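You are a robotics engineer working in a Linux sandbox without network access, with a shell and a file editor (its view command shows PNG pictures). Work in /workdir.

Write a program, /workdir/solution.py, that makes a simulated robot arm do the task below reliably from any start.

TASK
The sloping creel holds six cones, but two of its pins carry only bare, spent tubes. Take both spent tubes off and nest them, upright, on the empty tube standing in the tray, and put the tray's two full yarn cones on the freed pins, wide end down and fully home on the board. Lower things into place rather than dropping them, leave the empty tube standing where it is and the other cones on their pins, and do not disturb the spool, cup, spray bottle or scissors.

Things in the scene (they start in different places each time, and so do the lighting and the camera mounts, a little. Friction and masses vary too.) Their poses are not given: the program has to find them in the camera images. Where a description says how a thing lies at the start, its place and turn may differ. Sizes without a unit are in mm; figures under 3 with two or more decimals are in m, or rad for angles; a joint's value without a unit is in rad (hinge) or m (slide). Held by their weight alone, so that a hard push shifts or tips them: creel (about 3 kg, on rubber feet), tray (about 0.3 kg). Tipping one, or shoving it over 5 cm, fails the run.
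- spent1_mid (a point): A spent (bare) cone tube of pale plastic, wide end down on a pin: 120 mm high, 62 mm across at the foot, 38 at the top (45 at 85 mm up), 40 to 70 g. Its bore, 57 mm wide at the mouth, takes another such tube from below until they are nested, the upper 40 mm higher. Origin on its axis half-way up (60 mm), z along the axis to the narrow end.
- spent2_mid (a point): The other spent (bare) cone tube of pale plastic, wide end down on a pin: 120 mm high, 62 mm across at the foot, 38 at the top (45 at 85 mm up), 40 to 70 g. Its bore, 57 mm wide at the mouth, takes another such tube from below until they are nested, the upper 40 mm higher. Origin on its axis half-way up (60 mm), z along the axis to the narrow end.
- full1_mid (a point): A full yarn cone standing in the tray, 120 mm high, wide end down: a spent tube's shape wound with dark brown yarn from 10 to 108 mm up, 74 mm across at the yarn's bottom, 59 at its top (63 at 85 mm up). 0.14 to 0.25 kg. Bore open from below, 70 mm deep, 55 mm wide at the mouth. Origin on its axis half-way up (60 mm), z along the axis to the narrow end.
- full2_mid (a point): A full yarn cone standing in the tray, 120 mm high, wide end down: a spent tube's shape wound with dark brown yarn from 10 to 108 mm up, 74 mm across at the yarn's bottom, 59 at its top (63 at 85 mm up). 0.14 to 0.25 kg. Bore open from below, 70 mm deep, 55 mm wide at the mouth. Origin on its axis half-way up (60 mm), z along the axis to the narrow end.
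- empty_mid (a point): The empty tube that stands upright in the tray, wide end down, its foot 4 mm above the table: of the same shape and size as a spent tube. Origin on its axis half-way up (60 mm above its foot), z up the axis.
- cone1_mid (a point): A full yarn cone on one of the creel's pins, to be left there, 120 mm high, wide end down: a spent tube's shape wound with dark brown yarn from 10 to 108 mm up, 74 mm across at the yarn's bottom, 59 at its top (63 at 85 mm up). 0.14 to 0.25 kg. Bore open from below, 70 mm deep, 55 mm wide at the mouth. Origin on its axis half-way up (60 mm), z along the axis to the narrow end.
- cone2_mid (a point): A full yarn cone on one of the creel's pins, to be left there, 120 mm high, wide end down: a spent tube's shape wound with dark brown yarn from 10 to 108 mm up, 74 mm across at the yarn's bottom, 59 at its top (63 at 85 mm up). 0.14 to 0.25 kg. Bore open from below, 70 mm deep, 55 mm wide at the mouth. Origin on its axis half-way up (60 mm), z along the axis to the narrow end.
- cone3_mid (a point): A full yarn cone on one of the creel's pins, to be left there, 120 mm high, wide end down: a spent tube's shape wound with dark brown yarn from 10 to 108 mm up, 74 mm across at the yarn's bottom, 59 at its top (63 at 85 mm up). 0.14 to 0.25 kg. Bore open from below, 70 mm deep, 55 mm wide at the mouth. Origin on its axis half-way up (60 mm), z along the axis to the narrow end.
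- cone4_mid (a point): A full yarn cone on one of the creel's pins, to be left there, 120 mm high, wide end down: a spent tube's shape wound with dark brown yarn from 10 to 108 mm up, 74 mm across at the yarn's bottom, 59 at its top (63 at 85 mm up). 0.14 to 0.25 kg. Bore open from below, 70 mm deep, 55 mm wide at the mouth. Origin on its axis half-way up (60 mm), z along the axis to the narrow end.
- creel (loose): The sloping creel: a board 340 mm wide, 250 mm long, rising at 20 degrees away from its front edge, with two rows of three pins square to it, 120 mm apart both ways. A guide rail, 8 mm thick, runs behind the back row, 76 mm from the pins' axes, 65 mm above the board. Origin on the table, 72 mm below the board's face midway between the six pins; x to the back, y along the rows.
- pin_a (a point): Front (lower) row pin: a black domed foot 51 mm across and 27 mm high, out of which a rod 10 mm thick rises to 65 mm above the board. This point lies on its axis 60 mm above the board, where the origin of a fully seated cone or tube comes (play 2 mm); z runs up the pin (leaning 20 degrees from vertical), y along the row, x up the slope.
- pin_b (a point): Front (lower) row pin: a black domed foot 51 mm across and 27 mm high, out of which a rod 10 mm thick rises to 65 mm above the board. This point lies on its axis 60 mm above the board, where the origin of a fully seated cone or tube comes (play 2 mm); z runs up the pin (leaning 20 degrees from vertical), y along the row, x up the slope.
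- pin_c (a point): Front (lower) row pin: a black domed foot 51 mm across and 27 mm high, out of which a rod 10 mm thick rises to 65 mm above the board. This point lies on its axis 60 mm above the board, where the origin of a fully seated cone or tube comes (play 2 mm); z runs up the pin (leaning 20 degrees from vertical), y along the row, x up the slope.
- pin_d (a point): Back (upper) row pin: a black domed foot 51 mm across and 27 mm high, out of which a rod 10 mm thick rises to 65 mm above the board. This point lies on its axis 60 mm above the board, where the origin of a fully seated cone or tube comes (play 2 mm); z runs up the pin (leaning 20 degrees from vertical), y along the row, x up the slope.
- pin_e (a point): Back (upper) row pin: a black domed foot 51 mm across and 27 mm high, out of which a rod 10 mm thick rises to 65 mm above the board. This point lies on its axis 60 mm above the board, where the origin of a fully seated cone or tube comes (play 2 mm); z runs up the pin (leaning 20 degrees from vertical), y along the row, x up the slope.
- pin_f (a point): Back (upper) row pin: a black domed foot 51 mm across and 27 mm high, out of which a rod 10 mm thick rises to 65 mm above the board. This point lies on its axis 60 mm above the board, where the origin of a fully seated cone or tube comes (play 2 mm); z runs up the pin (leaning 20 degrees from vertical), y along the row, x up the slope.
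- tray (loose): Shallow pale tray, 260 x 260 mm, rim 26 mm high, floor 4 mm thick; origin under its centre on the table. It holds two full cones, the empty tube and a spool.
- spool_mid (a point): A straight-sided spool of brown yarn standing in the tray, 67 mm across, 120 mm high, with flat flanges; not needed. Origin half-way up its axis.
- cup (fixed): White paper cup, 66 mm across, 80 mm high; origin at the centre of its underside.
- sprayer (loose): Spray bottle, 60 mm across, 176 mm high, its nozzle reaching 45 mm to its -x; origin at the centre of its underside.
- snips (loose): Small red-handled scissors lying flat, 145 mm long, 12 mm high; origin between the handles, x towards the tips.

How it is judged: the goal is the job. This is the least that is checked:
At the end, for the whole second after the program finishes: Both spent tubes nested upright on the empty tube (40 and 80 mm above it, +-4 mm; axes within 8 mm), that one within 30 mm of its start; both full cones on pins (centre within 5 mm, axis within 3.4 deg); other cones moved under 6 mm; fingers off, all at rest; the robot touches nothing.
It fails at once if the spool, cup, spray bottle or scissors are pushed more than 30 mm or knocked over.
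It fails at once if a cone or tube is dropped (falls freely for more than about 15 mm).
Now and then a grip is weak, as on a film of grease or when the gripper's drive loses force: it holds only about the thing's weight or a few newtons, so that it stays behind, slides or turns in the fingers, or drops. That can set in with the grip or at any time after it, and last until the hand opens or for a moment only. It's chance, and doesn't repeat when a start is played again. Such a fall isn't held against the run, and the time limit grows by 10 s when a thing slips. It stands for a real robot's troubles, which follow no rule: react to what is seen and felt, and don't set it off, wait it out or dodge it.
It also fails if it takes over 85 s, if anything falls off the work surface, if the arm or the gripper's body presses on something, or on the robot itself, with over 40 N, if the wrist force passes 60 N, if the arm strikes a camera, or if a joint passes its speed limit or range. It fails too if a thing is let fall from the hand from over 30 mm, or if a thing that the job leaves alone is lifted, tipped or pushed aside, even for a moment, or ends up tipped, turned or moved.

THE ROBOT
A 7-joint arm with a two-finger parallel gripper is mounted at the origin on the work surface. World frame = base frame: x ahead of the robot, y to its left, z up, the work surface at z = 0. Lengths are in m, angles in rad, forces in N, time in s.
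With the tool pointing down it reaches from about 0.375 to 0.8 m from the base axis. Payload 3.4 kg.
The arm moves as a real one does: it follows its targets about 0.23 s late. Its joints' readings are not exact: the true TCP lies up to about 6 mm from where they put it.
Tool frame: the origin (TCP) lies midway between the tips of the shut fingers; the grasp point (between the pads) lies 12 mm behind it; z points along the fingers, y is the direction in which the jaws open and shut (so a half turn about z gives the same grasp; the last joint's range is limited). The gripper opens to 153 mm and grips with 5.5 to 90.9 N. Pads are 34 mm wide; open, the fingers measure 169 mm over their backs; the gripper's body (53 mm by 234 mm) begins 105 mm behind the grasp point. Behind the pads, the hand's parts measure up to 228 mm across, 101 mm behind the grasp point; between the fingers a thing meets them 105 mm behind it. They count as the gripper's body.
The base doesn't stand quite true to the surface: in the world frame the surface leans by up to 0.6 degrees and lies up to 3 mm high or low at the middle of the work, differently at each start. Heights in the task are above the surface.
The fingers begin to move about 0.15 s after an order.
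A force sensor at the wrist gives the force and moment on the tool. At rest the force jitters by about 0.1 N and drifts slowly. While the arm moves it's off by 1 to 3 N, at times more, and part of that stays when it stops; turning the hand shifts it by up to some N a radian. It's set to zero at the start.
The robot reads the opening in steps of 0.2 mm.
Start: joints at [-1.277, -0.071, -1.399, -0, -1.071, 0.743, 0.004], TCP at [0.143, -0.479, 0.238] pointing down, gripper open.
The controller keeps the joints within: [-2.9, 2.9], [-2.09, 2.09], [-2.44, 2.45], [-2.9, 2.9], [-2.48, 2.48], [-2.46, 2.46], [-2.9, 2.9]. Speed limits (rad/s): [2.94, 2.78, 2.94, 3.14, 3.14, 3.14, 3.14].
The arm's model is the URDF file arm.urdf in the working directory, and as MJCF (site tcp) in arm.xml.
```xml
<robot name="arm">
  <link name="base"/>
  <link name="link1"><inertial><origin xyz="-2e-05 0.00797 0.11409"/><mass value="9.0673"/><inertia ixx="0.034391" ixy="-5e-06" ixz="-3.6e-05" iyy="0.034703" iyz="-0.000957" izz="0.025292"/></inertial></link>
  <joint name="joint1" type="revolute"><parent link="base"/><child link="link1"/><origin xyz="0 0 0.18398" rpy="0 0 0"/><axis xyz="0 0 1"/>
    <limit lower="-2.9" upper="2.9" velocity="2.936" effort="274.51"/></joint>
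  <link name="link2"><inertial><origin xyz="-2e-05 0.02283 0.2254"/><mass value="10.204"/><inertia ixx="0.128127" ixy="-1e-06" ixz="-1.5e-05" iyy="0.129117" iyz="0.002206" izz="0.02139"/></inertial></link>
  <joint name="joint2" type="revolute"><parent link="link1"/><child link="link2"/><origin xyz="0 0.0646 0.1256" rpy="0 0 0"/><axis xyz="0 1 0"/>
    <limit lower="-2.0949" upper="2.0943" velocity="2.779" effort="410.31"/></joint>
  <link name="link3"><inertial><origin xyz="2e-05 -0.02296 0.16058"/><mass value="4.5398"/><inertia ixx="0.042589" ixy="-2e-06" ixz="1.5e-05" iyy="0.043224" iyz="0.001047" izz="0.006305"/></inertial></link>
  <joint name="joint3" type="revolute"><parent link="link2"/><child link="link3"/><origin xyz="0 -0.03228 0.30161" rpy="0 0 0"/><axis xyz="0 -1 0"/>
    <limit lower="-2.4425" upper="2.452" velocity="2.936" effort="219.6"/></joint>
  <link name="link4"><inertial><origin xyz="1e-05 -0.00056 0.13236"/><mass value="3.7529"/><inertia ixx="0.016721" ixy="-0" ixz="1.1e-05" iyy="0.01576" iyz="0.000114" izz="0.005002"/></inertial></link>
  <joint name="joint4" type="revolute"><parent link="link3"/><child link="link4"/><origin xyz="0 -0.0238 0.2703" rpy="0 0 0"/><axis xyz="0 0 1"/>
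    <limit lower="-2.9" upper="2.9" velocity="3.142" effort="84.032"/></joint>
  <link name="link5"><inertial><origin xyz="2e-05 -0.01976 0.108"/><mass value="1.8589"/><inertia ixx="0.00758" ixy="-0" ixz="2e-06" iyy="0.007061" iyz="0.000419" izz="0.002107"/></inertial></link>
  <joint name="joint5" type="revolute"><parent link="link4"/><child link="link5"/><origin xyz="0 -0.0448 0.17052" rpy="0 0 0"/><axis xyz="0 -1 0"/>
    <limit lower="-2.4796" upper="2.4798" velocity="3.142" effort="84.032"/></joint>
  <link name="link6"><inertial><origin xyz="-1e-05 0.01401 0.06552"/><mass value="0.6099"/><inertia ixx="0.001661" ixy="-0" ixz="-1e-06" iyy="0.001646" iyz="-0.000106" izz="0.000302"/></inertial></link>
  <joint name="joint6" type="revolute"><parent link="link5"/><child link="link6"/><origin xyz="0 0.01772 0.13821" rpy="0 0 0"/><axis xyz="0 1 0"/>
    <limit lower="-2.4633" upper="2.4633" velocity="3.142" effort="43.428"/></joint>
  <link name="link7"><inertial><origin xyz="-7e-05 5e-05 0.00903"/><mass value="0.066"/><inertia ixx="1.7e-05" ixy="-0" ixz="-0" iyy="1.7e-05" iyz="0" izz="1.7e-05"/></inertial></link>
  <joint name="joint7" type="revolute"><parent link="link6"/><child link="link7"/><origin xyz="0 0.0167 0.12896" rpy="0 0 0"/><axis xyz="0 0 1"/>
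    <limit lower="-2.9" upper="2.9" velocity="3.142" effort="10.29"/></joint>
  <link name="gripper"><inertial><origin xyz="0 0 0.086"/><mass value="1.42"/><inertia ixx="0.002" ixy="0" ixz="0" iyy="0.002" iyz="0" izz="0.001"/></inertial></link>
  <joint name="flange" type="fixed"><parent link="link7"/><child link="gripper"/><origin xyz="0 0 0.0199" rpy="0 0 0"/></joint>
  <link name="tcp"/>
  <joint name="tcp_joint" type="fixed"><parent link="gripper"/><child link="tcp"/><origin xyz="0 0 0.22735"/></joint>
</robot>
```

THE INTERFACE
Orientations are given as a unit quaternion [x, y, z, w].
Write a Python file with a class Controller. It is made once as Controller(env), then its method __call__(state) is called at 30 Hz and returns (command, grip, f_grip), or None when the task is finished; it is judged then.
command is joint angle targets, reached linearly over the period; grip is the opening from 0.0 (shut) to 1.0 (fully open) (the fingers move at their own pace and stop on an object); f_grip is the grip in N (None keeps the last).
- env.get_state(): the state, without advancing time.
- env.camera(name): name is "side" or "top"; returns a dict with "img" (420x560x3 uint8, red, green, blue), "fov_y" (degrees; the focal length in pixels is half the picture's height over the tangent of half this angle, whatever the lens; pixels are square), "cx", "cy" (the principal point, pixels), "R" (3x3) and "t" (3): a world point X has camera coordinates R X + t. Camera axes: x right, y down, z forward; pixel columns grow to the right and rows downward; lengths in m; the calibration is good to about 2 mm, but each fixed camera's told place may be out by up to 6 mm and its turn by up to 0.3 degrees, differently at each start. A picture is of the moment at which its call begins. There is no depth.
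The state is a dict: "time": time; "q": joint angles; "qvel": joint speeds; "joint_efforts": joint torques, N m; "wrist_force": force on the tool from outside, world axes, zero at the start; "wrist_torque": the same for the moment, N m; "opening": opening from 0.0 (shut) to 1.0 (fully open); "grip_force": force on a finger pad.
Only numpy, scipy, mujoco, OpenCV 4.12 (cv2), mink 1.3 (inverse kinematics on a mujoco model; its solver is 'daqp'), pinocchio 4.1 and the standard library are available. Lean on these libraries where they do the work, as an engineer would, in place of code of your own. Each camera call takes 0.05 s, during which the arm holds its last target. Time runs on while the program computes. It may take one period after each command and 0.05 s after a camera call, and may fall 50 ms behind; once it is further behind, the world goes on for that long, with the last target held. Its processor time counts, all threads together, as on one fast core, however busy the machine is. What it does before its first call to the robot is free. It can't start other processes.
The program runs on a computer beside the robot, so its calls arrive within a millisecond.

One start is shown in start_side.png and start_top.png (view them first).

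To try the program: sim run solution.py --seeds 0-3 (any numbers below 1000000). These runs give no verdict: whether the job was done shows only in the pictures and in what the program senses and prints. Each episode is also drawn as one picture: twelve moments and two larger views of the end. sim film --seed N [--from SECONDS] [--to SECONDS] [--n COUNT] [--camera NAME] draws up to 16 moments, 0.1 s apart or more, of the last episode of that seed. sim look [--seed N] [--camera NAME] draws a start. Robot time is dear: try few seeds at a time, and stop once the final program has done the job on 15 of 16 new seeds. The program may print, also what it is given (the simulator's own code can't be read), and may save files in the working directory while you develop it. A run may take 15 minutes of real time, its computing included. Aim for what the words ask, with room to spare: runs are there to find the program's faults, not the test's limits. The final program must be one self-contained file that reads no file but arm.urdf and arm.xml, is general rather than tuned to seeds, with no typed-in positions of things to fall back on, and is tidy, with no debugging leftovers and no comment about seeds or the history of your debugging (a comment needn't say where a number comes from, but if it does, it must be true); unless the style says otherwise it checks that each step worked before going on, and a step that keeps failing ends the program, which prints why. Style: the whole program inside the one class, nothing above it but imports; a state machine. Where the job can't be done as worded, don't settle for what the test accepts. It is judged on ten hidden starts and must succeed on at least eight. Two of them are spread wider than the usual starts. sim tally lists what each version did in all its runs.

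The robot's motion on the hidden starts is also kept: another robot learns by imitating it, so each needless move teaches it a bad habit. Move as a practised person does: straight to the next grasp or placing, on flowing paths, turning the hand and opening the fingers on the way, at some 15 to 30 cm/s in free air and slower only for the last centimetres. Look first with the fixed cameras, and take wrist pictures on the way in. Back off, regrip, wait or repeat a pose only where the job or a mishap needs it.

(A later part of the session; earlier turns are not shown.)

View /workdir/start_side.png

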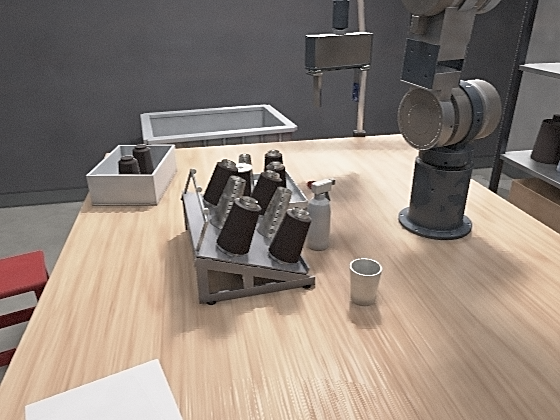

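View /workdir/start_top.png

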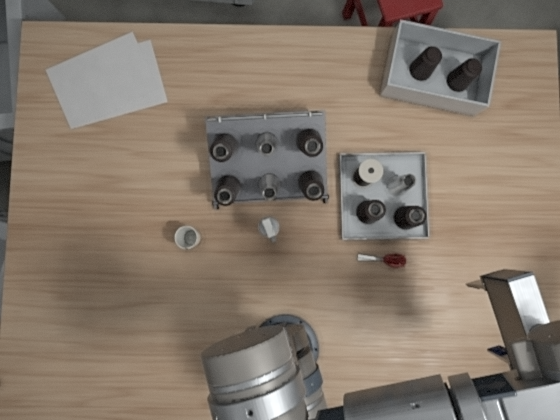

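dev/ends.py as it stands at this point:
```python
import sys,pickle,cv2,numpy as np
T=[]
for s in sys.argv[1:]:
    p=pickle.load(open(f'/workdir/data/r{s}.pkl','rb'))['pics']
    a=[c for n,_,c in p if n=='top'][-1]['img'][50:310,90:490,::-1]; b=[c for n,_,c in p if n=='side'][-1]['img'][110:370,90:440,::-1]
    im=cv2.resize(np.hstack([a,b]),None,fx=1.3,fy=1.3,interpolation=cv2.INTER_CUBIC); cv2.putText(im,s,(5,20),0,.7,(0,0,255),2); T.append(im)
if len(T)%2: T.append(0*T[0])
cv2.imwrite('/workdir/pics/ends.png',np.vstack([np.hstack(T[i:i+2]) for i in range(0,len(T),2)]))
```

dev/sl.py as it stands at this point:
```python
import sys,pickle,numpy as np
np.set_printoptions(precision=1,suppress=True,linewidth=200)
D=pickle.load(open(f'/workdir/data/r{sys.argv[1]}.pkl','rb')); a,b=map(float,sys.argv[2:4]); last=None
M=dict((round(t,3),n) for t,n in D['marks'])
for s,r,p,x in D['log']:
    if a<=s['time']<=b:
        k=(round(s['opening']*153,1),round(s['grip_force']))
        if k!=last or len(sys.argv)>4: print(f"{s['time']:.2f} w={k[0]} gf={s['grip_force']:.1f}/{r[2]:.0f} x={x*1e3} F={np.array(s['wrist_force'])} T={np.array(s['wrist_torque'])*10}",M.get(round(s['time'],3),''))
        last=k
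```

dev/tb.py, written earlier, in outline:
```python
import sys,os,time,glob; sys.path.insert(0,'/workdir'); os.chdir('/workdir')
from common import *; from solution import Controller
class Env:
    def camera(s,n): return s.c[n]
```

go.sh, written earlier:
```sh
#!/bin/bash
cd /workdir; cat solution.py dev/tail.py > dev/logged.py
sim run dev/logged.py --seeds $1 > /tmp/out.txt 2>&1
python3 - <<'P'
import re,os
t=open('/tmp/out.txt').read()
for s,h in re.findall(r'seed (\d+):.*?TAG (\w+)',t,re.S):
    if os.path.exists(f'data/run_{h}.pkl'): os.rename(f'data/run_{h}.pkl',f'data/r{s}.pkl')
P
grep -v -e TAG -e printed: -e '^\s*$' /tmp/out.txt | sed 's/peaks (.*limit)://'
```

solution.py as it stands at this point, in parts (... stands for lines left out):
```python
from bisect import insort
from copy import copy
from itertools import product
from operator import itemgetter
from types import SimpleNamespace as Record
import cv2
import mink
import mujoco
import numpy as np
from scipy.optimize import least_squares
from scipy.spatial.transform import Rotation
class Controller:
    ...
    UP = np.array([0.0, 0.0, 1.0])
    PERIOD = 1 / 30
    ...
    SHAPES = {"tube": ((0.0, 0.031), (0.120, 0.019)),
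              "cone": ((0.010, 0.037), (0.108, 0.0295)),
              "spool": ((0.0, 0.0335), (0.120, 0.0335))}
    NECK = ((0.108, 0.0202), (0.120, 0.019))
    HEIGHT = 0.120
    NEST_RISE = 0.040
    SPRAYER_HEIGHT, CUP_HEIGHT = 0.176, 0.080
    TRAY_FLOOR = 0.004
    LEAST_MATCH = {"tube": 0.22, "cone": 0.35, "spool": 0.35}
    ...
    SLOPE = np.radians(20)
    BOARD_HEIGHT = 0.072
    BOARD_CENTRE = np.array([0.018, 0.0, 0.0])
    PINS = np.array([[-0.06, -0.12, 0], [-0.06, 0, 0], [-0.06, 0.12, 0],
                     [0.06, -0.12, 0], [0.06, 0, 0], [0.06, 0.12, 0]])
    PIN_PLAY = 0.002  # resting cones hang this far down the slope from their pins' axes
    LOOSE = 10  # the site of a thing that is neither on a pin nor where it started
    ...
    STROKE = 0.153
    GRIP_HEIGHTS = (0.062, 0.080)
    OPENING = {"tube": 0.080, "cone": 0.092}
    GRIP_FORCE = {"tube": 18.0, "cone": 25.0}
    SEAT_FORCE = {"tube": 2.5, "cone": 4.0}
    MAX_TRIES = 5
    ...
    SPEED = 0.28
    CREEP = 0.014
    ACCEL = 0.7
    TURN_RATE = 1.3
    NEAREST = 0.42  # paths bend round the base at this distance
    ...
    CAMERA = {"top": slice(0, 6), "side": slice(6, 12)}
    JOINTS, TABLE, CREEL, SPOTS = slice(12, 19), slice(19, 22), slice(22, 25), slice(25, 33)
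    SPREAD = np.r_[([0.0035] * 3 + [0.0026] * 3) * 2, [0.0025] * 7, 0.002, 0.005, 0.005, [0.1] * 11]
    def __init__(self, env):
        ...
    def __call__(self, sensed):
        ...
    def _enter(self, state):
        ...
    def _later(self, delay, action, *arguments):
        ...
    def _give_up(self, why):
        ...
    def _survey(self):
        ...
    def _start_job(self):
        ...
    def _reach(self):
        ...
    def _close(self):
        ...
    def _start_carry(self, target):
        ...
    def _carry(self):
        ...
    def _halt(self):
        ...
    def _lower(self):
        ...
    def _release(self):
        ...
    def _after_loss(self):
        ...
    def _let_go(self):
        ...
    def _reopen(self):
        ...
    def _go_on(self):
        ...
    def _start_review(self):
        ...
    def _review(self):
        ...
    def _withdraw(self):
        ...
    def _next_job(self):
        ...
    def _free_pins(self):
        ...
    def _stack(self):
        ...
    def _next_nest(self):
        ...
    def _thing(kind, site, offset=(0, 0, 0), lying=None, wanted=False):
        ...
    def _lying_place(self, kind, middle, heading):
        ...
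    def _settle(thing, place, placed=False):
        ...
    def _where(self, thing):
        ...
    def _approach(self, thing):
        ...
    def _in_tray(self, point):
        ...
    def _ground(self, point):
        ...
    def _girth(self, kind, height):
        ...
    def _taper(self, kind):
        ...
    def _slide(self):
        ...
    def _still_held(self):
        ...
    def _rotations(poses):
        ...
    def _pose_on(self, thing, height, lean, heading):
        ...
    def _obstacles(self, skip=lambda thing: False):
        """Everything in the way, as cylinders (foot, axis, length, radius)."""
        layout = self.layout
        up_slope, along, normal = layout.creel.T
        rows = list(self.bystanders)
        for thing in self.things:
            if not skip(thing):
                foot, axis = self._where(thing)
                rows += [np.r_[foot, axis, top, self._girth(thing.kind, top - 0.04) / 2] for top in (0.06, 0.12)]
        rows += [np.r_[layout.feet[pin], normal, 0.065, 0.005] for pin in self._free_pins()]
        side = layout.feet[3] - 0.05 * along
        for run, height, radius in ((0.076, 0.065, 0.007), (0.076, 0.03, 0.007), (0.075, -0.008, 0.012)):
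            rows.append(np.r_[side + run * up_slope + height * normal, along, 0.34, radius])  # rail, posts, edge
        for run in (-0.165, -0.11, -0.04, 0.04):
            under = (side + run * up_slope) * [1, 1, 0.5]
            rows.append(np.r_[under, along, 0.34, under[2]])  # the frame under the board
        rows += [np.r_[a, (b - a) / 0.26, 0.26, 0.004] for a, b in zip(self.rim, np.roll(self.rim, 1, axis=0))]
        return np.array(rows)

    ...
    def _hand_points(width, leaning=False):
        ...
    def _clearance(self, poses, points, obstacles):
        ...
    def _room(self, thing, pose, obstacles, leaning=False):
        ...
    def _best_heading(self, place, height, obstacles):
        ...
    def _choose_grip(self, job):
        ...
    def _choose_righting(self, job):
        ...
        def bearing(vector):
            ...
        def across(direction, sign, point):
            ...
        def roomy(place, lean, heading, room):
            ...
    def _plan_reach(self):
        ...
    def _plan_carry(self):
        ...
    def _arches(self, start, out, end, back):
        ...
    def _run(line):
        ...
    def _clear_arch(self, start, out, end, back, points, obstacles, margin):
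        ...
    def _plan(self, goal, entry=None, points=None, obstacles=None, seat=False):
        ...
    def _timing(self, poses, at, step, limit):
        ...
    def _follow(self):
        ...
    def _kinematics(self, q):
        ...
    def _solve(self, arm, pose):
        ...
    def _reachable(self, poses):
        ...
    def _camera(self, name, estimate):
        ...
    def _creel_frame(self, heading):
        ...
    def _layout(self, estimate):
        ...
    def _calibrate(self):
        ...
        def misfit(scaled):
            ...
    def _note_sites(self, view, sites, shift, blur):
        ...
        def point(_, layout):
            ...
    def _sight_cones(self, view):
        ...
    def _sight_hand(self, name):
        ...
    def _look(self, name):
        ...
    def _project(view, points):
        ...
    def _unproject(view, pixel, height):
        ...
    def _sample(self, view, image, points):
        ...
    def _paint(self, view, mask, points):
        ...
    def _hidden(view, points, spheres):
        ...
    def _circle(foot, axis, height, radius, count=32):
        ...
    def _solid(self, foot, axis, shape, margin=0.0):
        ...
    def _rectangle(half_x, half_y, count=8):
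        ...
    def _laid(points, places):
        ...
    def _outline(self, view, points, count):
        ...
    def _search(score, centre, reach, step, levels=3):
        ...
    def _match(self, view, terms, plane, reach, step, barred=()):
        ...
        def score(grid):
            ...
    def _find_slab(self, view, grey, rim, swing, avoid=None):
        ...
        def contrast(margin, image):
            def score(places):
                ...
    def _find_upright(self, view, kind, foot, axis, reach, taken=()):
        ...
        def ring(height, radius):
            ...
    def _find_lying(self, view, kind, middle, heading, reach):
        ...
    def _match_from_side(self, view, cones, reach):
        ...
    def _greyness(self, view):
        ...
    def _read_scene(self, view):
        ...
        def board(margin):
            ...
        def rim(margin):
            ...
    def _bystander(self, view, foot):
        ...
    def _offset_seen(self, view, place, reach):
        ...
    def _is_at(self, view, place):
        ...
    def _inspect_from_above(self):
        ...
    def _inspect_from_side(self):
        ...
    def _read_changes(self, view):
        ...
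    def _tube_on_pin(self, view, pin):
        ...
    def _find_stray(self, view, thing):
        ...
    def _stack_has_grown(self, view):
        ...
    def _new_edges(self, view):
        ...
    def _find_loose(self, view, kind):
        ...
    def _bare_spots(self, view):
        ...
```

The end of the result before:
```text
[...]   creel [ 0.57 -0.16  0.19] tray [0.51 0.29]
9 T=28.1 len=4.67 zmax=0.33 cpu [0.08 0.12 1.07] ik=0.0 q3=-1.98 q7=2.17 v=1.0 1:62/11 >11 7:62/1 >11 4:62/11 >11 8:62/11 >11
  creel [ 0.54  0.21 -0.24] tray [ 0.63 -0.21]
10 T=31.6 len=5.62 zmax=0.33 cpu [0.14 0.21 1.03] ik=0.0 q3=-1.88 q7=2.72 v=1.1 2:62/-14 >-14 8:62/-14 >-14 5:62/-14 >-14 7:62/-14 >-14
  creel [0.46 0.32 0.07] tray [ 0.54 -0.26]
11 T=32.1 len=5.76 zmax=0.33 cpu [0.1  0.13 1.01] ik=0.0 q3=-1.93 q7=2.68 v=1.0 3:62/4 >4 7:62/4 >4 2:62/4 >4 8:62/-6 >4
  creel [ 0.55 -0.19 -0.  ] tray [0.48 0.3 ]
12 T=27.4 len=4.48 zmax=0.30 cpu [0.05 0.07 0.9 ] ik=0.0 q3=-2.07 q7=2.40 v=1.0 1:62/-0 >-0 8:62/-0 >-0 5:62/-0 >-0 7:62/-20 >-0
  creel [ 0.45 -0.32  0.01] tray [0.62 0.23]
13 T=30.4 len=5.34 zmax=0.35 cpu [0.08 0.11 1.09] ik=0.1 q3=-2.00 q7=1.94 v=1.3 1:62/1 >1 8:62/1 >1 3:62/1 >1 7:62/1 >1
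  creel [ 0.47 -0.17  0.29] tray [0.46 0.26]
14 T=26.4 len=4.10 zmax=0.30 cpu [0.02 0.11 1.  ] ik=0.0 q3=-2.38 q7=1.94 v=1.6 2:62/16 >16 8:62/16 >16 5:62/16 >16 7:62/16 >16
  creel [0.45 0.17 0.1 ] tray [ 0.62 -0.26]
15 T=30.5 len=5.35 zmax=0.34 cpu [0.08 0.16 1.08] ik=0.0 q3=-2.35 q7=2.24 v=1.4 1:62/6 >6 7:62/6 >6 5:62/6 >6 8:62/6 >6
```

```bash
cd /workdir; python3 - <<'E'
s=open('solution.py').read()
s=s.replace("rows = list(self.bystanders)","rows = self.bystanders + [np.r_[0, 0, 0, self.UP, 0.42, 0.12]]  # with the robot's own base")
open('solution.py','w').write(s)
E
dev/go.sh 20-27; python3 dev/ends.py 20 21 22 23 24 25 26 27
```

View /workdir/pics/ends.png

```text
seed 20: ran (32.27 s, 0.24 s of it while the program computed)
   {'wrist_N': 15.69, 'joint_speed': 0.57}
    m(5,0.55) m(0,0.62) m(5,0.75) m(2,0.63) 3.3 tube@1 w=48.9 grip=64.0 hd=30 m(1,0.81) gap=-0.2 slide=0.0 hd=0
     10.1 cone@8 w=63.8 grip=63.7 hd=0 gap=1.7 slide=0.0 hd=40
     see(tube@9,3.8,0.70) 16.8 tube@5 w=48.9 grip=63.9 hd=0 gap=-0.2 slide=0.0 hd=0
     see(cone@1,1.3,0.79) 23.1 cone@7 w=64.2 grip=63.6 hd=0 gap=1.3 slide=0.0 hd=0
     see(tube@9,2.8,0.61) side([ 4.8 -1.7  1.4],0.58) side([-1.   1.1 -1.9],0.73) [review 27.2] see(spool@6,0.0,0.81) see(cone@5,2.0,0.75) see(cone@1,1.3,0.79) see(tube@9,2.8,0.62) see(spool@6,0.0,0.81) see(cone@5,2.0,0.74) see(cone@1,1.3,0.79) see(tube@9,2.8,0.63) [done 30.8]
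seed 21: ran (37.91 s, 0.24 s of it while the program computed)
   {'wrist_N': 16.81, 'joint_speed': 0.35}
    m(8,0.71) m(29,0.44) m(0,0.74) m(1,0.67) 4.6 tube@4 w=48.1 grip=64.0 hd=-6 m(3,0.69) gap=2.6 slide=0.0 hd=-6
     11.7 cone@7 w=63.6 grip=63.4 hd=-6 gap=-2.2 slide=0.0 hd=-6
     see(cone@4,1.3,0.62) see(tube@9,1.0,0.66) 20.0 tube@2 w=48.3 grip=63.4 hd=-6 gap=2.1 slide=0.0 hd=-6
     see(cone@4,1.3,0.64) 27.6 cone@8 w=64.0 grip=63.4 hd=-6 gap=-3.2 slide=1.4 hd=-6
     see(cone@4,1.3,0.62) see(tube@9,0.4,0.61) side([ 4.5 -2.3  3. ],0.61) side([-0.2  0.3 -0.6],0.55) [review 33.7] see(spool@6,0.0,0.80) see(cone@4,1.3,0.63) see(cone@2,1.0,0.59) see(tube@9,0.4,0.62) see(spool@6,0.0,0.80) see(cone@4,1.3,0.63) see(cone@2,1.0,0.59) see(tube@9,0.4,0.62) [done 36.5]
seed 22: ran (31.81 s, 0.23 s of it while the program computed)
   {'wrist_N': 17.37, 'joint_speed': 0.35}
    m(5,0.63) m(2,0.65) m(6,0.61) m(3,0.57) 3.2 tube@1 w=48.5 grip=64.5 hd=2 m(2,0.65) gap=-0.0 slide=0.0 hd=2
     9.3 cone@7 w=65.0 grip=64.0 hd=2 [halt 9.6] 10.0 cone@7 w=65.0 grip=64.0 hd=2 gap=-12.4 slide=35.5 hd=2
     12.8 cone@7 w=63.6 grip=62.6 hd=2 gap=0.0 slide=0.0 hd=2
     see(tube@9,2.8,0.73) 19.3 tube@5 w=48.5 grip=63.9 hd=2 gap=0.3 slide=0.0 hd=2
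     see(cone@1,0.4,0.66) 25.0 cone@8 w=65.5 grip=63.9 hd=2 gap=-2.8 slide=2.7 hd=2
     see(tube@9,3.6,0.78) side([ 0.4  0.6 -1.4],0.45) side([-2.4  1.4 -1.8],0.61) [done 30.3]
seed 23: ran (46.31 s, 0.12 s of it while the program computed)
   {'wrist_N': 19.74, 'joint_speed': 0.32}
    m(4,0.59) m(29,0.53) m(3,0.81) m(3,0.70) 4.2 tube@1 w=48.9 grip=65.0 hd=-5 m(4,0.76) gap=3.1 slide=0.0 hd=-5
     10.9 cone@8 w=65.0 grip=63.9 hd=-25 [halt 11.4] 11.8 cone@8 w=65.0 grip=63.9 hd=-25 gap=-2.1 slide=45.1 hd=-25
     13.9 cone@8 w=64.2 grip=63.4 hd=-25 gap=2.7 slide=1.4 hd=-5
     see(tube@9,1.4,0.54) 20.7 tube@5 w=48.9 grip=64.7 hd=-5 gap=4.2 slide=1.0 hd=-5
     see(cone@1,7.1,0.49) [reopen 27.8] [review 28.1] see(spool@6,0.0,0.69) see(cone@7,2.3,0.84) see(cone@1,7.1,0.49) see(tube@9,2.7,0.52) see(spool@6,0.0,0.70) see(cone@7,0.0,0.84) see(cone@1,0.0,0.48) see(tube@9,2.7,0.52) see(tube@9,2.7,0.52) 35.2 cone@1 w=64.6 grip=64.7 hd=-5 gap=0.4 slide=1.4 hd=-5
     see(cone@1,5.4,0.50) 39.3 cone@7 w=64.0 grip=63.7 hd=-5 gap=3.6 slide=0.0 hd=-5
     see(cone@1,4.9,0.50) see(tube@9,2.7,0.50) side([-0.4 -1.4  3. ],0.61) side([ 0.1  0.3 -0.6],0.53) [done 44.8]
seed 24: ran (42.08 s, 0.27 s of it while the program computed)
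   {'wrist_N': 41.66, 'joint_speed': 0.3}
    m(3,0.71) m(1,0.73) m(1,0.71) m(1,0.72) 3.0 tube@0 w=48.5 grip=63.8 hd=0 m(0,0.70) gap=1.7 slide=0.0 hd=0
     10.0 cone@8 w=65.0 grip=63.8 hd=0 [halt 10.5] [reopen 10.9] [review 11.7] see(spool@6,0.4,0.71) see(cone@7,0.0,0.80) see(cone@8,2.0,0.62) see(tube@9,2.2,0.63) see(spool@6,0.0,0.70) see(cone@7,0.0,0.80) see(cone@8,0.0,0.62) see(tube@9,2.0,0.63) 17.5 cone@8 w=63.8 grip=63.6 hd=0 gap=-3.9 slide=1.4 hd=0
     see(tube@9,1.9,0.63) 25.4 tube@4 w=48.7 grip=63.7 hd=0 gap=0.1 slide=0.0 hd=0
     see(cone@0,1.4,0.60) 32.1 cone@7 w=63.8 grip=63.5 hd=0 gap=0.8 slide=0.0 hd=0
     see(tube@9,3.4,0.67) side([ 1.9  3.1 -7.4],0.51) side([-0.9  0.8 -1.2],0.60) [review 37.1] see(spool@6,0.0,0.71) see(cone@4,1.6,0.64) see(cone@0,1.4,0.58) see(tube@9,3.2,0.68) see(spool@6,0.0,0.71) see(cone@4,1.6,0.63) see(cone@0,1.4,0.58) see(tube@9,0.4,0.68) [done 40.6]
seed 25: ran (31.47 s, 0.13 s of it while the program computed)
   {'wrist_N': 18.78, 'joint_speed': 0.35}
    m(4,0.63) m(2,0.47) m(5,0.73) m(3,0.57) 3.9 tube@3 w=48.9 grip=65.0 hd=-2 m(1,0.75) gap=3.5 slide=0.0 hd=-2
     10.1 cone@8 w=64.6 grip=63.8 hd=-12 gap=-4.8 slide=1.4 hd=-2
     see(cone@3,0.4,0.57) see(tube@9,0.6,0.56) 17.1 tube@2 w=46.0 grip=81.3 hd=-2 gap=3.3 slide=0.0 hd=-2
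     see(cone@3,0.4,0.57) 24.1 cone@7 w=62.3 grip=81.4 hd=-2 gap=-4.1 slide=1.4 hd=-2
     see(cone@3,0.4,0.57) see(tube@9,4.0,0.50) side([ 0.1 -0.4  0.8],0.52) side([ 0.5 -0.  -0.2],0.53) [done 30.0]
seed 26: ran (35.38 s, 0.25 s of it while the program computed)
   {'wrist_N': 16.33, 'joint_speed': 0.33}
    m(9,0.62) m(2,0.47) m(4,0.82) m(2,0.71) 4.1 tube@1 w=48.7 grip=64.1 hd=3 m(2,0.78) gap=2.4 slide=0.0 hd=3
     10.7 cone@8 w=65.5 grip=63.7 hd=3 gap=-2.8 slide=1.4 hd=3
     see(tube@9,3.8,0.57) 17.8 tube@5 w=48.5 grip=63.9 hd=3 gap=3.1 slide=0.0 hd=3
     see(cone@1,1.0,0.77) 24.8 cone@7 w=63.8 grip=63.6 hd=13 gap=-3.5 slide=1.4 hd=3
     see(tube@9,3.8,0.53) side([ 3.3 -1.6  2.1],0.57) side([-1.1  1.2 -2.3],0.51) [review 30.5] see(spool@6,1.0,0.84) see(cone@5,2.0,0.74) see(cone@1,1.0,0.79) see(tube@9,3.8,0.53) see(spool@6,0.4,0.83) see(cone@5,2.0,0.73) see(cone@1,1.0,0.77) see(tube@9,0.0,0.52) [done 33.9]
seed 27: ran (29.48 s, 0.42 s of it while the program computed)
   {'wrist_N': 16.04, 'joint_speed': 0.36}
    m(5,0.62) m(1,0.58) m(2,0.77) m(3,0.71) 3.4 tube@1 w=49.8 grip=64.3 hd=8 m(1,0.81) gap=2.0 slide=0.0 hd=-2
     10.2 cone@8 w=65.0 grip=63.7 hd=-3 gap=-1.8 slide=1.4 hd=17
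     see(tube@9,3.8,0.73) 17.6 tube@5 w=49.1 grip=64.2 hd=-3 gap=0.9 slide=0.0 hd=-3
     see(cone@1,0.4,0.80) 23.6 cone@7 w=65.5 grip=63.8 hd=-3 gap=-1.7 slide=1.4 hd=-3
     see(tube@9,3.8,0.76) side([-1.   0.9 -1.4],0.59) side([-0.9  1.3 -2.4],0.71) [done 28.0]
seed 20 drawn, picture: /workdir/pics/film_48_20.png
seed 21 drawn, picture: /workdir/pics/film_48_21.png
seed 22 drawn, picture: /workdir/pics/film_48_22.png
seed 23 drawn, picture: /workdir/pics/film_48_23.png
seed 24 drawn, picture: /workdir/pics/film_48_24.png
seed 25 drawn, picture: /workdir/pics/film_48_25.png
seed 26 drawn, picture: /workdir/pics/film_48_26.png
seed 27 drawn, picture: /workdir/pics/film_48_27.png
8 run
```

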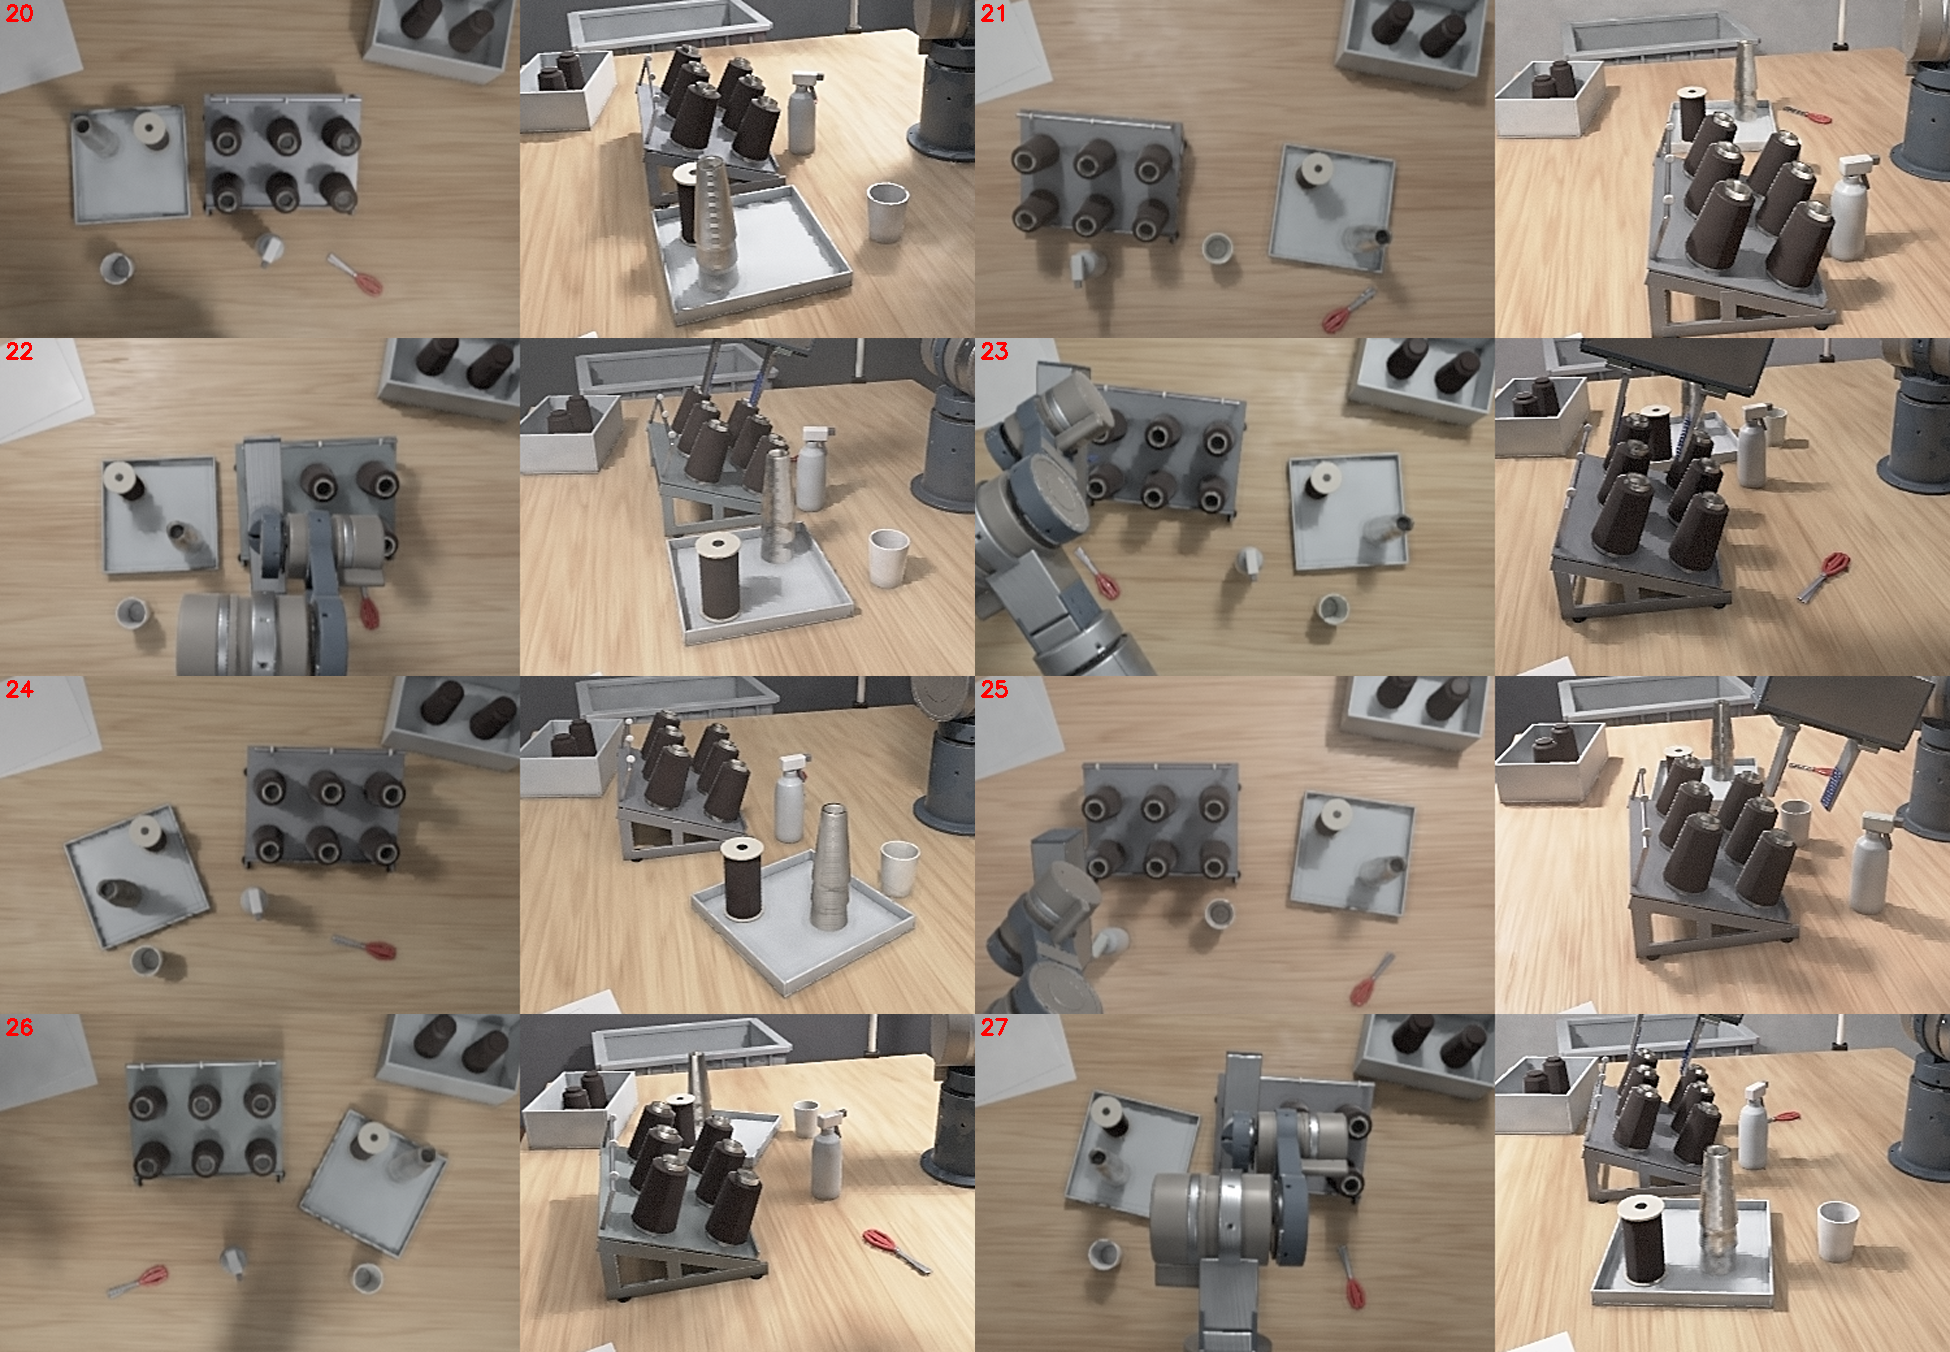

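```bash
cd /workdir/dev; python3 sl.py 24 10.2 11.9 a; python3 sl.py 22 9.3 11.2; cat > sc.py <<'E'
from tb import *
T=[]
for sd in range(20,28):
    D=pickle.load(open(f'data/r{sd}.pkl','rb')); P=D['pics']; e=Env(); e.c={'top':P[0][2],'side':P[1][2]}; c=Controller(e); c._read_scene(c._look('top'))
    c.estimate=D['est']; c.layout=c._layout(c.estimate); c.things=D['things']
    tw=[t for t,n in D['marks'] if n=='withdraw'][-1]; n,st,sh=[p for p in P if p[0]=='side' and p[1]['time']>tw][0]; e.c['side']=sh; v=c._look('side'); x=c._kinematics(st['q'])[0]
    th=min((t for t in c.things if t.placed),key=lambda t:np.linalg.norm(c._where(t)[0]-x)); f,a=c._where(th)
    print(sd,[(t.site,np.round(m[0]@v.across.T*1e3,1).tolist(),round(float(m[1]),2)) for t in c.things if t.kind=='cone' for m in [c._match_from_side(v,[t],.012)] if m])
    N=100;Z=4;o=np.rint(c._project(v,f+.08*a)).astype(int)-N//2; t=cv2.resize(sh['img'][o[1]:o[1]+N,o[0]:o[0]+N,::-1],None,fx=Z,fy=Z,interpolation=cv2.INTER_CUBIC).copy()
    for shp in(c.SHAPES['cone'],c.NECK):
        for u in c._project(v,c._outline(v,c._solid(f,a,shp),40)[0]): cv2.circle(t,tuple(np.rint((u-o+.5)*Z-.5).astype(int)),1,(0,255,0),-1)
    T.append(t)
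cv2.imwrite('pics/by.png',np.vstack([np.hstack(T[:4]),np.hstack(T[4:])]))
E
python3 sc.py
```

View /workdir/pics/by.png

```text
10.20 w=65.0 gf=7.3/25 x=[481.1 361.4  68.4] F=[-0.4  0.3  1. ] T=[-0.  -0.6 -1. ] 
10.23 w=64.6 gf=7.3/25 x=[481.1 361.3  68.3] F=[-0.7  0.1  0.9] T=[ 0.  -0.3 -0.9] 
10.27 w=64.2 gf=7.2/25 x=[481.1 361.4  68.3] F=[-0.4  0.3  1. ] T=[ 0.1 -0.7 -0.2] 
10.30 w=64.2 gf=7.2/25 x=[481.  361.3  68.3] F=[-0.   0.6  0.1] T=[ 0.5 -1.6 -0. ] 
10.33 w=64.2 gf=7.2/25 x=[480.7 361.1  68.6] F=[ 0.   0.5 -0.2] T=[ 0.6 -2.3 -0.2] 
10.37 w=64.2 gf=7.2/25 x=[480.3 360.8  69.2] F=[ 0.2  0.4 -0.9] T=[ 0.4 -2.7 -0.1] 
10.40 w=64.2 gf=7.2/25 x=[479.9 360.4  70.4] F=[ 0.2  0.2 -1.6] T=[ 0.4 -2.6 -0.1] 
10.43 w=64.0 gf=7.2/25 x=[479.5 360.1  72.3] F=[ 0.1  0.1 -2.1] T=[ 0.1 -2.3 -0.1] 
10.47 w=63.8 gf=7.2/25 x=[479.1 359.9  75. ] F=[ 0.1  0.2 -2.1] T=[ 0.2 -1.7  0. ] 
10.50 w=63.6 gf=7.2/25 x=[478.9 359.8  78.3] F=[ 0.5 -0.5 -1. ] T=[ 0.1 -0.8 -0.1] 
10.53 w=63.2 gf=7.2/25 x=[478.7 359.8  82.4] F=[ 0.2 -1.1 -1. ] T=[ 0.  -1.2  0.1] halt
10.57 w=62.3 gf=7.2/25 x=[478.7 359.9  87.3] F=[-0.5 -0.6 -0.4] T=[ 0.2 -0.7  0.1] 
10.60 w=61.5 gf=7.2/25 x=[478.6 360.1  92.8] F=[ 0.3  0.3 -0.2] T=[ 0.2 -0.6  0.3] 
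10.63 w=60.4 gf=7.2/25 x=[478.6 360.2  99.1] F=[-0.7  0.5  0.1] T=[-0.   0.   0.2] 
10.67 w=59.4 gf=7.2/25 x=[478.9 360.6 105.6] F=[-1.5  0.1 -0. ] T=[-0.1  0.9  0.2] 
10.70 w=58.3 gf=7.2/25 x=[479.5 361.1 112. ] F=[-1.1  0.8  1. ] T=[-0.   1.4  0. ] 
10.73 w=57.1 gf=7.1/25 x=[480.3 361.8 117.7] F=[-0.9  1.4  2.9] T=[0.2 1.5 0.1] 
10.77 w=48.5 gf=8.1/25 x=[480.7 362.2 122.5] F=[-2.3  0.7 12.5] T=[ 0.3  8.3 -0. ] 
10.80 w=42.0 gf=7.4/25 x=[480.9 362.4 126.2] F=[-2.3 -0.1 10.3] T=[ 0.   8.1 -0.1] 
10.83 w=37.4 gf=7.2/25 x=[481.  362.6 128.8] F=[-2.4  0.7  9.5] T=[ 0.   7.1 -0. ] 
10.87 w=32.0 gf=4.7/25 x=[480.9 362.6 130.5] F=[-1.8  0.8 10.4] T=[ 0.9 10.1  0. ] reopen
10.90 w=18.6 gf=15.2/25 x=[480.  362.1 131.7] F=[-8.1  0.1 28.9] T=[ 0.6 19.5  0. ] 
10.93 w=14.0 gf=6.0/25 x=[479.7 362.  132.5] F=[-3.8 -0.  11. ] T=[-0.3 10.   0.1] 
10.97 w=11.7 gf=7.3/25 x=[479.8 362.1 133. ] F=[-4.1  0.5 13.8] T=[ 0.4 11.5 -0. ] 
11.00 w=7.1 gf=0.0/25 x=[479.8 361.9 132.9] F=[ 0.1  0.1 -0.9] T=[-0.4  0.1 -0. ] 
11.03 w=5.6 gf=0.0/25 x=[479.7 361.8 132.8] F=[-0.1  0.8  0.4] T=[ 0.2 -0.1 -0. ] 
11.07 w=9.6 gf=0.0/25 x=[479.6 361.6 132.6] F=[-0.3  0.6  0. ] T=[ 0.2 -0.1 -0. ] 
11.10 w=15.5 gf=0.0/25 x=[479.5 361.4 132.4] F=[-0.3  0.4  0.1] T=[ 0.   0.1 -0.1] 
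11.13 w=22.0 gf=0.0/25 x=[479.3 361.2 132.1] F=[-0.   0.2  0.3] T=[-0.1  0.   0. ] 
11.17 w=29.1 gf=0.2/25 x=[479.  361.1 131.8] F=[-0.1  0.4  0.6] T=[ 0.2  0.4 -0. ] 
11.20 w=36.2 gf=1.7/25 x=[478.8 360.9 131.4] F=[-1.3  0.3  3.3] T=[0.1 1.4 0.1] 
11.23 w=43.5 gf=5.1/25 x=[478.8 360.9 131.3] F=[-1.7  0.2 10.1] T=[ 0.2  0.7 -0. ] 
11.27 w=50.8 gf=6.4/25 x=[478.8 360.9 131.3] F=[-1.7  0.  13.1] T=[ 0.1 -0.5 -0.1] 
11.30 w=58.3 gf=6.6/25 x=[478.8 360.9 131.4] F=[-1.3 -0.  13.5] T=[ 0.1 -2.  -0.2] 
11.33 w=65.7 gf=5.8/25 x=[478.9 360.9 131.4] F=[-0.8 -0.1 11.9] T=[ 0.1 -2.9  0. ] 
11.37 w=73.0 gf=4.8/25 x=[478.9 360.9 131.5] F=[-0.4  0.1 10. ] T=[ 0.1 -3.3 -0.1] reach
11.40 w=80.5 gf=3.7/25 x=[478.9 360.9 131.5] F=[-0.3  0.   7.7] T=[-0.  -3.1 -0. ] 
11.43 w=86.4 gf=2.7/25 x=[478.9 360.9 131.4] F=[-0.1 -0.   5.7] T=[-0.1 -2.7 -0.1] 
11.47 w=89.1 gf=2.4/25 x=[478.9 360.9 131.4] F=[-0.2  0.   5.1] T=[ 0.1 -2.4 -0.1] 
11.50 w=90.6 gf=2.3/25 x=[478.9 360.9 131.4] F=[-0.2  0.1  5.1] T=[ 0.1 -2.3 -0.2] 
11.53 w=91.4 gf=2.8/25 x=[478.9 360.9 131.3] F=[-0.   0.   6.3] T=[ 0.2 -3.1 -0.1] 
11.57 w=91.6 gf=4.3/25 x=[478.9 360.8 131.2] F=[-0.2 -0.1  9.3] T=[-0.2 -4.8 -0.1] 
11.60 w=91.8 gf=6.2/25 x=[479.2 361.  130.9] F=[ 0.  -0.3 13.4] T=[-0.5 -7.4 -0.2] 
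11.63 w=92.0 gf=9.1/25 x=[480.  361.5 130.5] F=[ 0.3 -0.4 18.7] T=[ -0.9 -11.9  -0.4] 
11.67 w=92.0 gf=13.3/25 x=[481.4 362.2 129.9] F=[ 1.9 -1.3 27.2] T=[ -1.9 -19.1  -0.5] review
11.70 w=92.0 gf=18.5/25 x=[483.4 363.2 129.1] F=[ 4.  -1.6 38. ] T=[ -3.  -29.2  -0.7] 
11.73 w=92.0 gf=22.7/25 x=[485.9 364.3 128.1] F=[ 7.  -0.7 45.1] T=[ -2.7 -40.9  -1.1] 
11.77 w=92.0 gf=21.2/25 x=[487.5 364.8 127.6] F=[ 8.4 -0.5 41.5] T=[ -0.8 -41.3  -0.7] 
11.80 w=92.0 gf=16.2/25 x=[487.8 364.7 127.5] F=[ 6.6 -0.4 31.9] T=[ -0.1 -31.6  -0.5] 
11.83 w=92.0 gf=11.5/25 x=[487.1 364.2 128. ] F=[ 5.1 -0.4 22.9] T=[  0.6 -21.7  -0.1] 
11.87 w=92.0 gf=7.5/25 x=[485.8 363.5 128.7] F=[ 2.8 -0.2 14.8] T=[  0.6 -13.    0.1] 
11.90 w=92.0 gf=3.5/25 x=[484.3 362.8 129.5] F=[ 0.7 -0.2  7.4] T=[ 0.3 -5.2 -0.1] 
9.30 w=65.3 gf=25.1/25 x=[565.1 180.9  65.5] F=[-0.1 -0.1  4.9] T=[-0.2  1.6 -0. ] 
9.33 w=65.0 gf=25.1/25 x=[565.1 180.8  65.4] F=[0.3 0.1 6.3] T=[0.1 0.9 0.2] carry
9.40 w=64.8 gf=25.2/25 x=[565.  180.8  65.4] F=[0.5 0.2 7.5] T=[0.3 0.3 0.2] 
9.50 w=64.6 gf=25.0/25 x=[565.  180.8  65.3] F=[0.8 0.2 3.1] T=[ 0.3 -0.9 -1. ] 
9.53 w=64.4 gf=25.0/25 x=[564.9 180.8  65.3] F=[0.3 0.  2.7] T=[ 0.1 -0.4 -1.4] 
9.57 w=64.0 gf=25.1/25 x=[564.9 180.8  65.3] F=[0.9 0.2 2.7] T=[ 0.3 -1.7 -1.4] 
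9.60 w=63.6 gf=25.0/25 x=[564.6 180.7  65.3] F=[1.4 0.4 1.4] T=[ 1.  -3.4 -0.8] 
9.63 w=63.4 gf=25.0/25 x=[564.1 180.5  65.5] F=[ 1.7  0.1 -0.1] T=[ 0.9 -3.7 -0.2] halt
9.73 w=63.2 gf=25.0/25 x=[561.7 179.8  69.3] F=[-0.8 -0.4 -1.7] T=[ 0.1 -1.   0.1] 
9.77 w=63.0 gf=25.0/25 x=[561.3 179.6  71.8] F=[-0.4 -0.4 -2.1] T=[ 0.1  0.  -0.1] 
9.83 w=62.3 gf=25.0/25 x=[561.8 179.8  77.4] F=[-1.  -0.7  3.4] T=[-0.3  1.4  0. ] 
9.87 w=61.9 gf=25.0/25 x=[562.4 180.   80. ] F=[-1.4 -0.   2.8] T=[-0.3  2.9  0. ] 
9.90 w=61.5 gf=25.0/25 x=[562.9 180.2  82.1] F=[-1.2 -0.   3. ] T=[-0.1  3.4 -0.1] 
9.93 w=61.3 gf=25.0/25 x=[563.2 180.3  83.6] F=[-1.3 -0.1  2.6] T=[-0.1  3.4  0. ] 
9.97 w=61.1 gf=25.0/25 x=[563.3 180.3  84.5] F=[-0.8 -0.5  2.6] T=[-0.1  3.2  0. ] 
10.07 w=60.9 gf=25.1/25 x=[563.  180.2  85.2] F=[-0.4 -0.2  5.1] T=[0.2 1.5 0.1] 
10.33 w=60.6 gf=25.0/25 x=[562.5 180.   86.5] F=[-0.3 -0.7  1.9] T=[0.  0.3 0. ] 
10.40 w=60.4 gf=25.0/25 x=[562.9 180.1  87.7] F=[-0.3 -0.2  1.3] T=[-0.1  1.2  0. ] 
10.50 w=60.2 gf=25.0/25 x=[563.2 180.2  89.5] F=[-0.5  0.3  1.8] T=[-0.1  1.8 -0. ] 
10.57 w=60.0 gf=25.0/25 x=[563.2 180.2  90.5] F=[-0.9 -0.2  1.7] T=[-0.   1.7  0.1] 
10.67 w=59.8 gf=25.0/25 x=[563.2 180.3  91.9] F=[-1.   0.   1.6] T=[-0.1  1.9 -0.1] 
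10.77 w=59.6 gf=25.0/25 x=[563.3 180.3  93.1] F=[-0.8 -0.1  2. ] T=[-0.1  2.2 -0.1] 
20 [(0, [1.1, 2.4], 0.94), (2, [0.4, 2.4], 0.63), (3, [0.9, 1.3], 0.94), (4, [2.2, 2.2], 0.66), (5, [-5.1, -1.3], 0.58), (1, [1.6, 3.1], 0.54)]
21 [(0, [-0.9, -0.4], 0.88), (1, [0.4, 0.9], 0.52), (3, [2.0, 2.4], 0.63), (5, [-3.6, -1.8], 0.61), (4, [0.0, 2.0], 0.54), (2, [-4.9, -3.3], 0.61)]
22 [(0, [0.9, 0.9], 0.89), (2, [3.6, 2.2], 0.43), (3, [0.9, 1.3], 0.82), (4, [2.7, 2.4], 0.53), (1, [3.8, 2.4], 0.34), (5, [-0.2, 1.6], 0.45)]
23 [(0, [-2.7, 0.2], 0.75), (2, [-4.2, -4.0], 0.47), (3, [-2.4, 1.6], 0.73), (4, [-0.9, 4.9], 0.62), (5, [-0.0, -3.3], 0.61), (1, [4.4, 2.2], 0.51)]
24 [(1, [2.0, 2.4], 0.55), (2, [0.9, 1.6], 0.64), (3, [-0.4, 0.7], 0.92), (5, [1.1, 0.9], 0.46), (4, [-1.1, 8.2], 0.51), (0, [-1.6, 2.0], 0.88)]
25 [(0, [0.0, -3.1], 0.85), (1, [0.7, -0.2], 0.58), (4, [-1.6, 2.9], 0.55), (5, [-1.3, -0.4], 0.52), (2, [-0.2, -0.9], 0.52), (3, [-0.4, -0.2], 0.63)]
26 [(0, [0.4, 2.4], 0.82), (2, [-2.7, 0.2], 0.49), (3, [-3.6, 4.7], 0.67), (4, [3.8, -0.9], 0.58), (5, [-3.6, -2.2], 0.57), (1, [0.9, 2.0], 0.64)]
27 [(0, [-2.9, -1.1], 0.73), (2, [1.3, 2.2], 0.68), (3, [-0.4, 1.1], 0.9), (4, [1.6, 2.9], 0.68), (5, [1.1, 1.6], 0.59), (1, [1.6, 3.8], 0.68)]
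```

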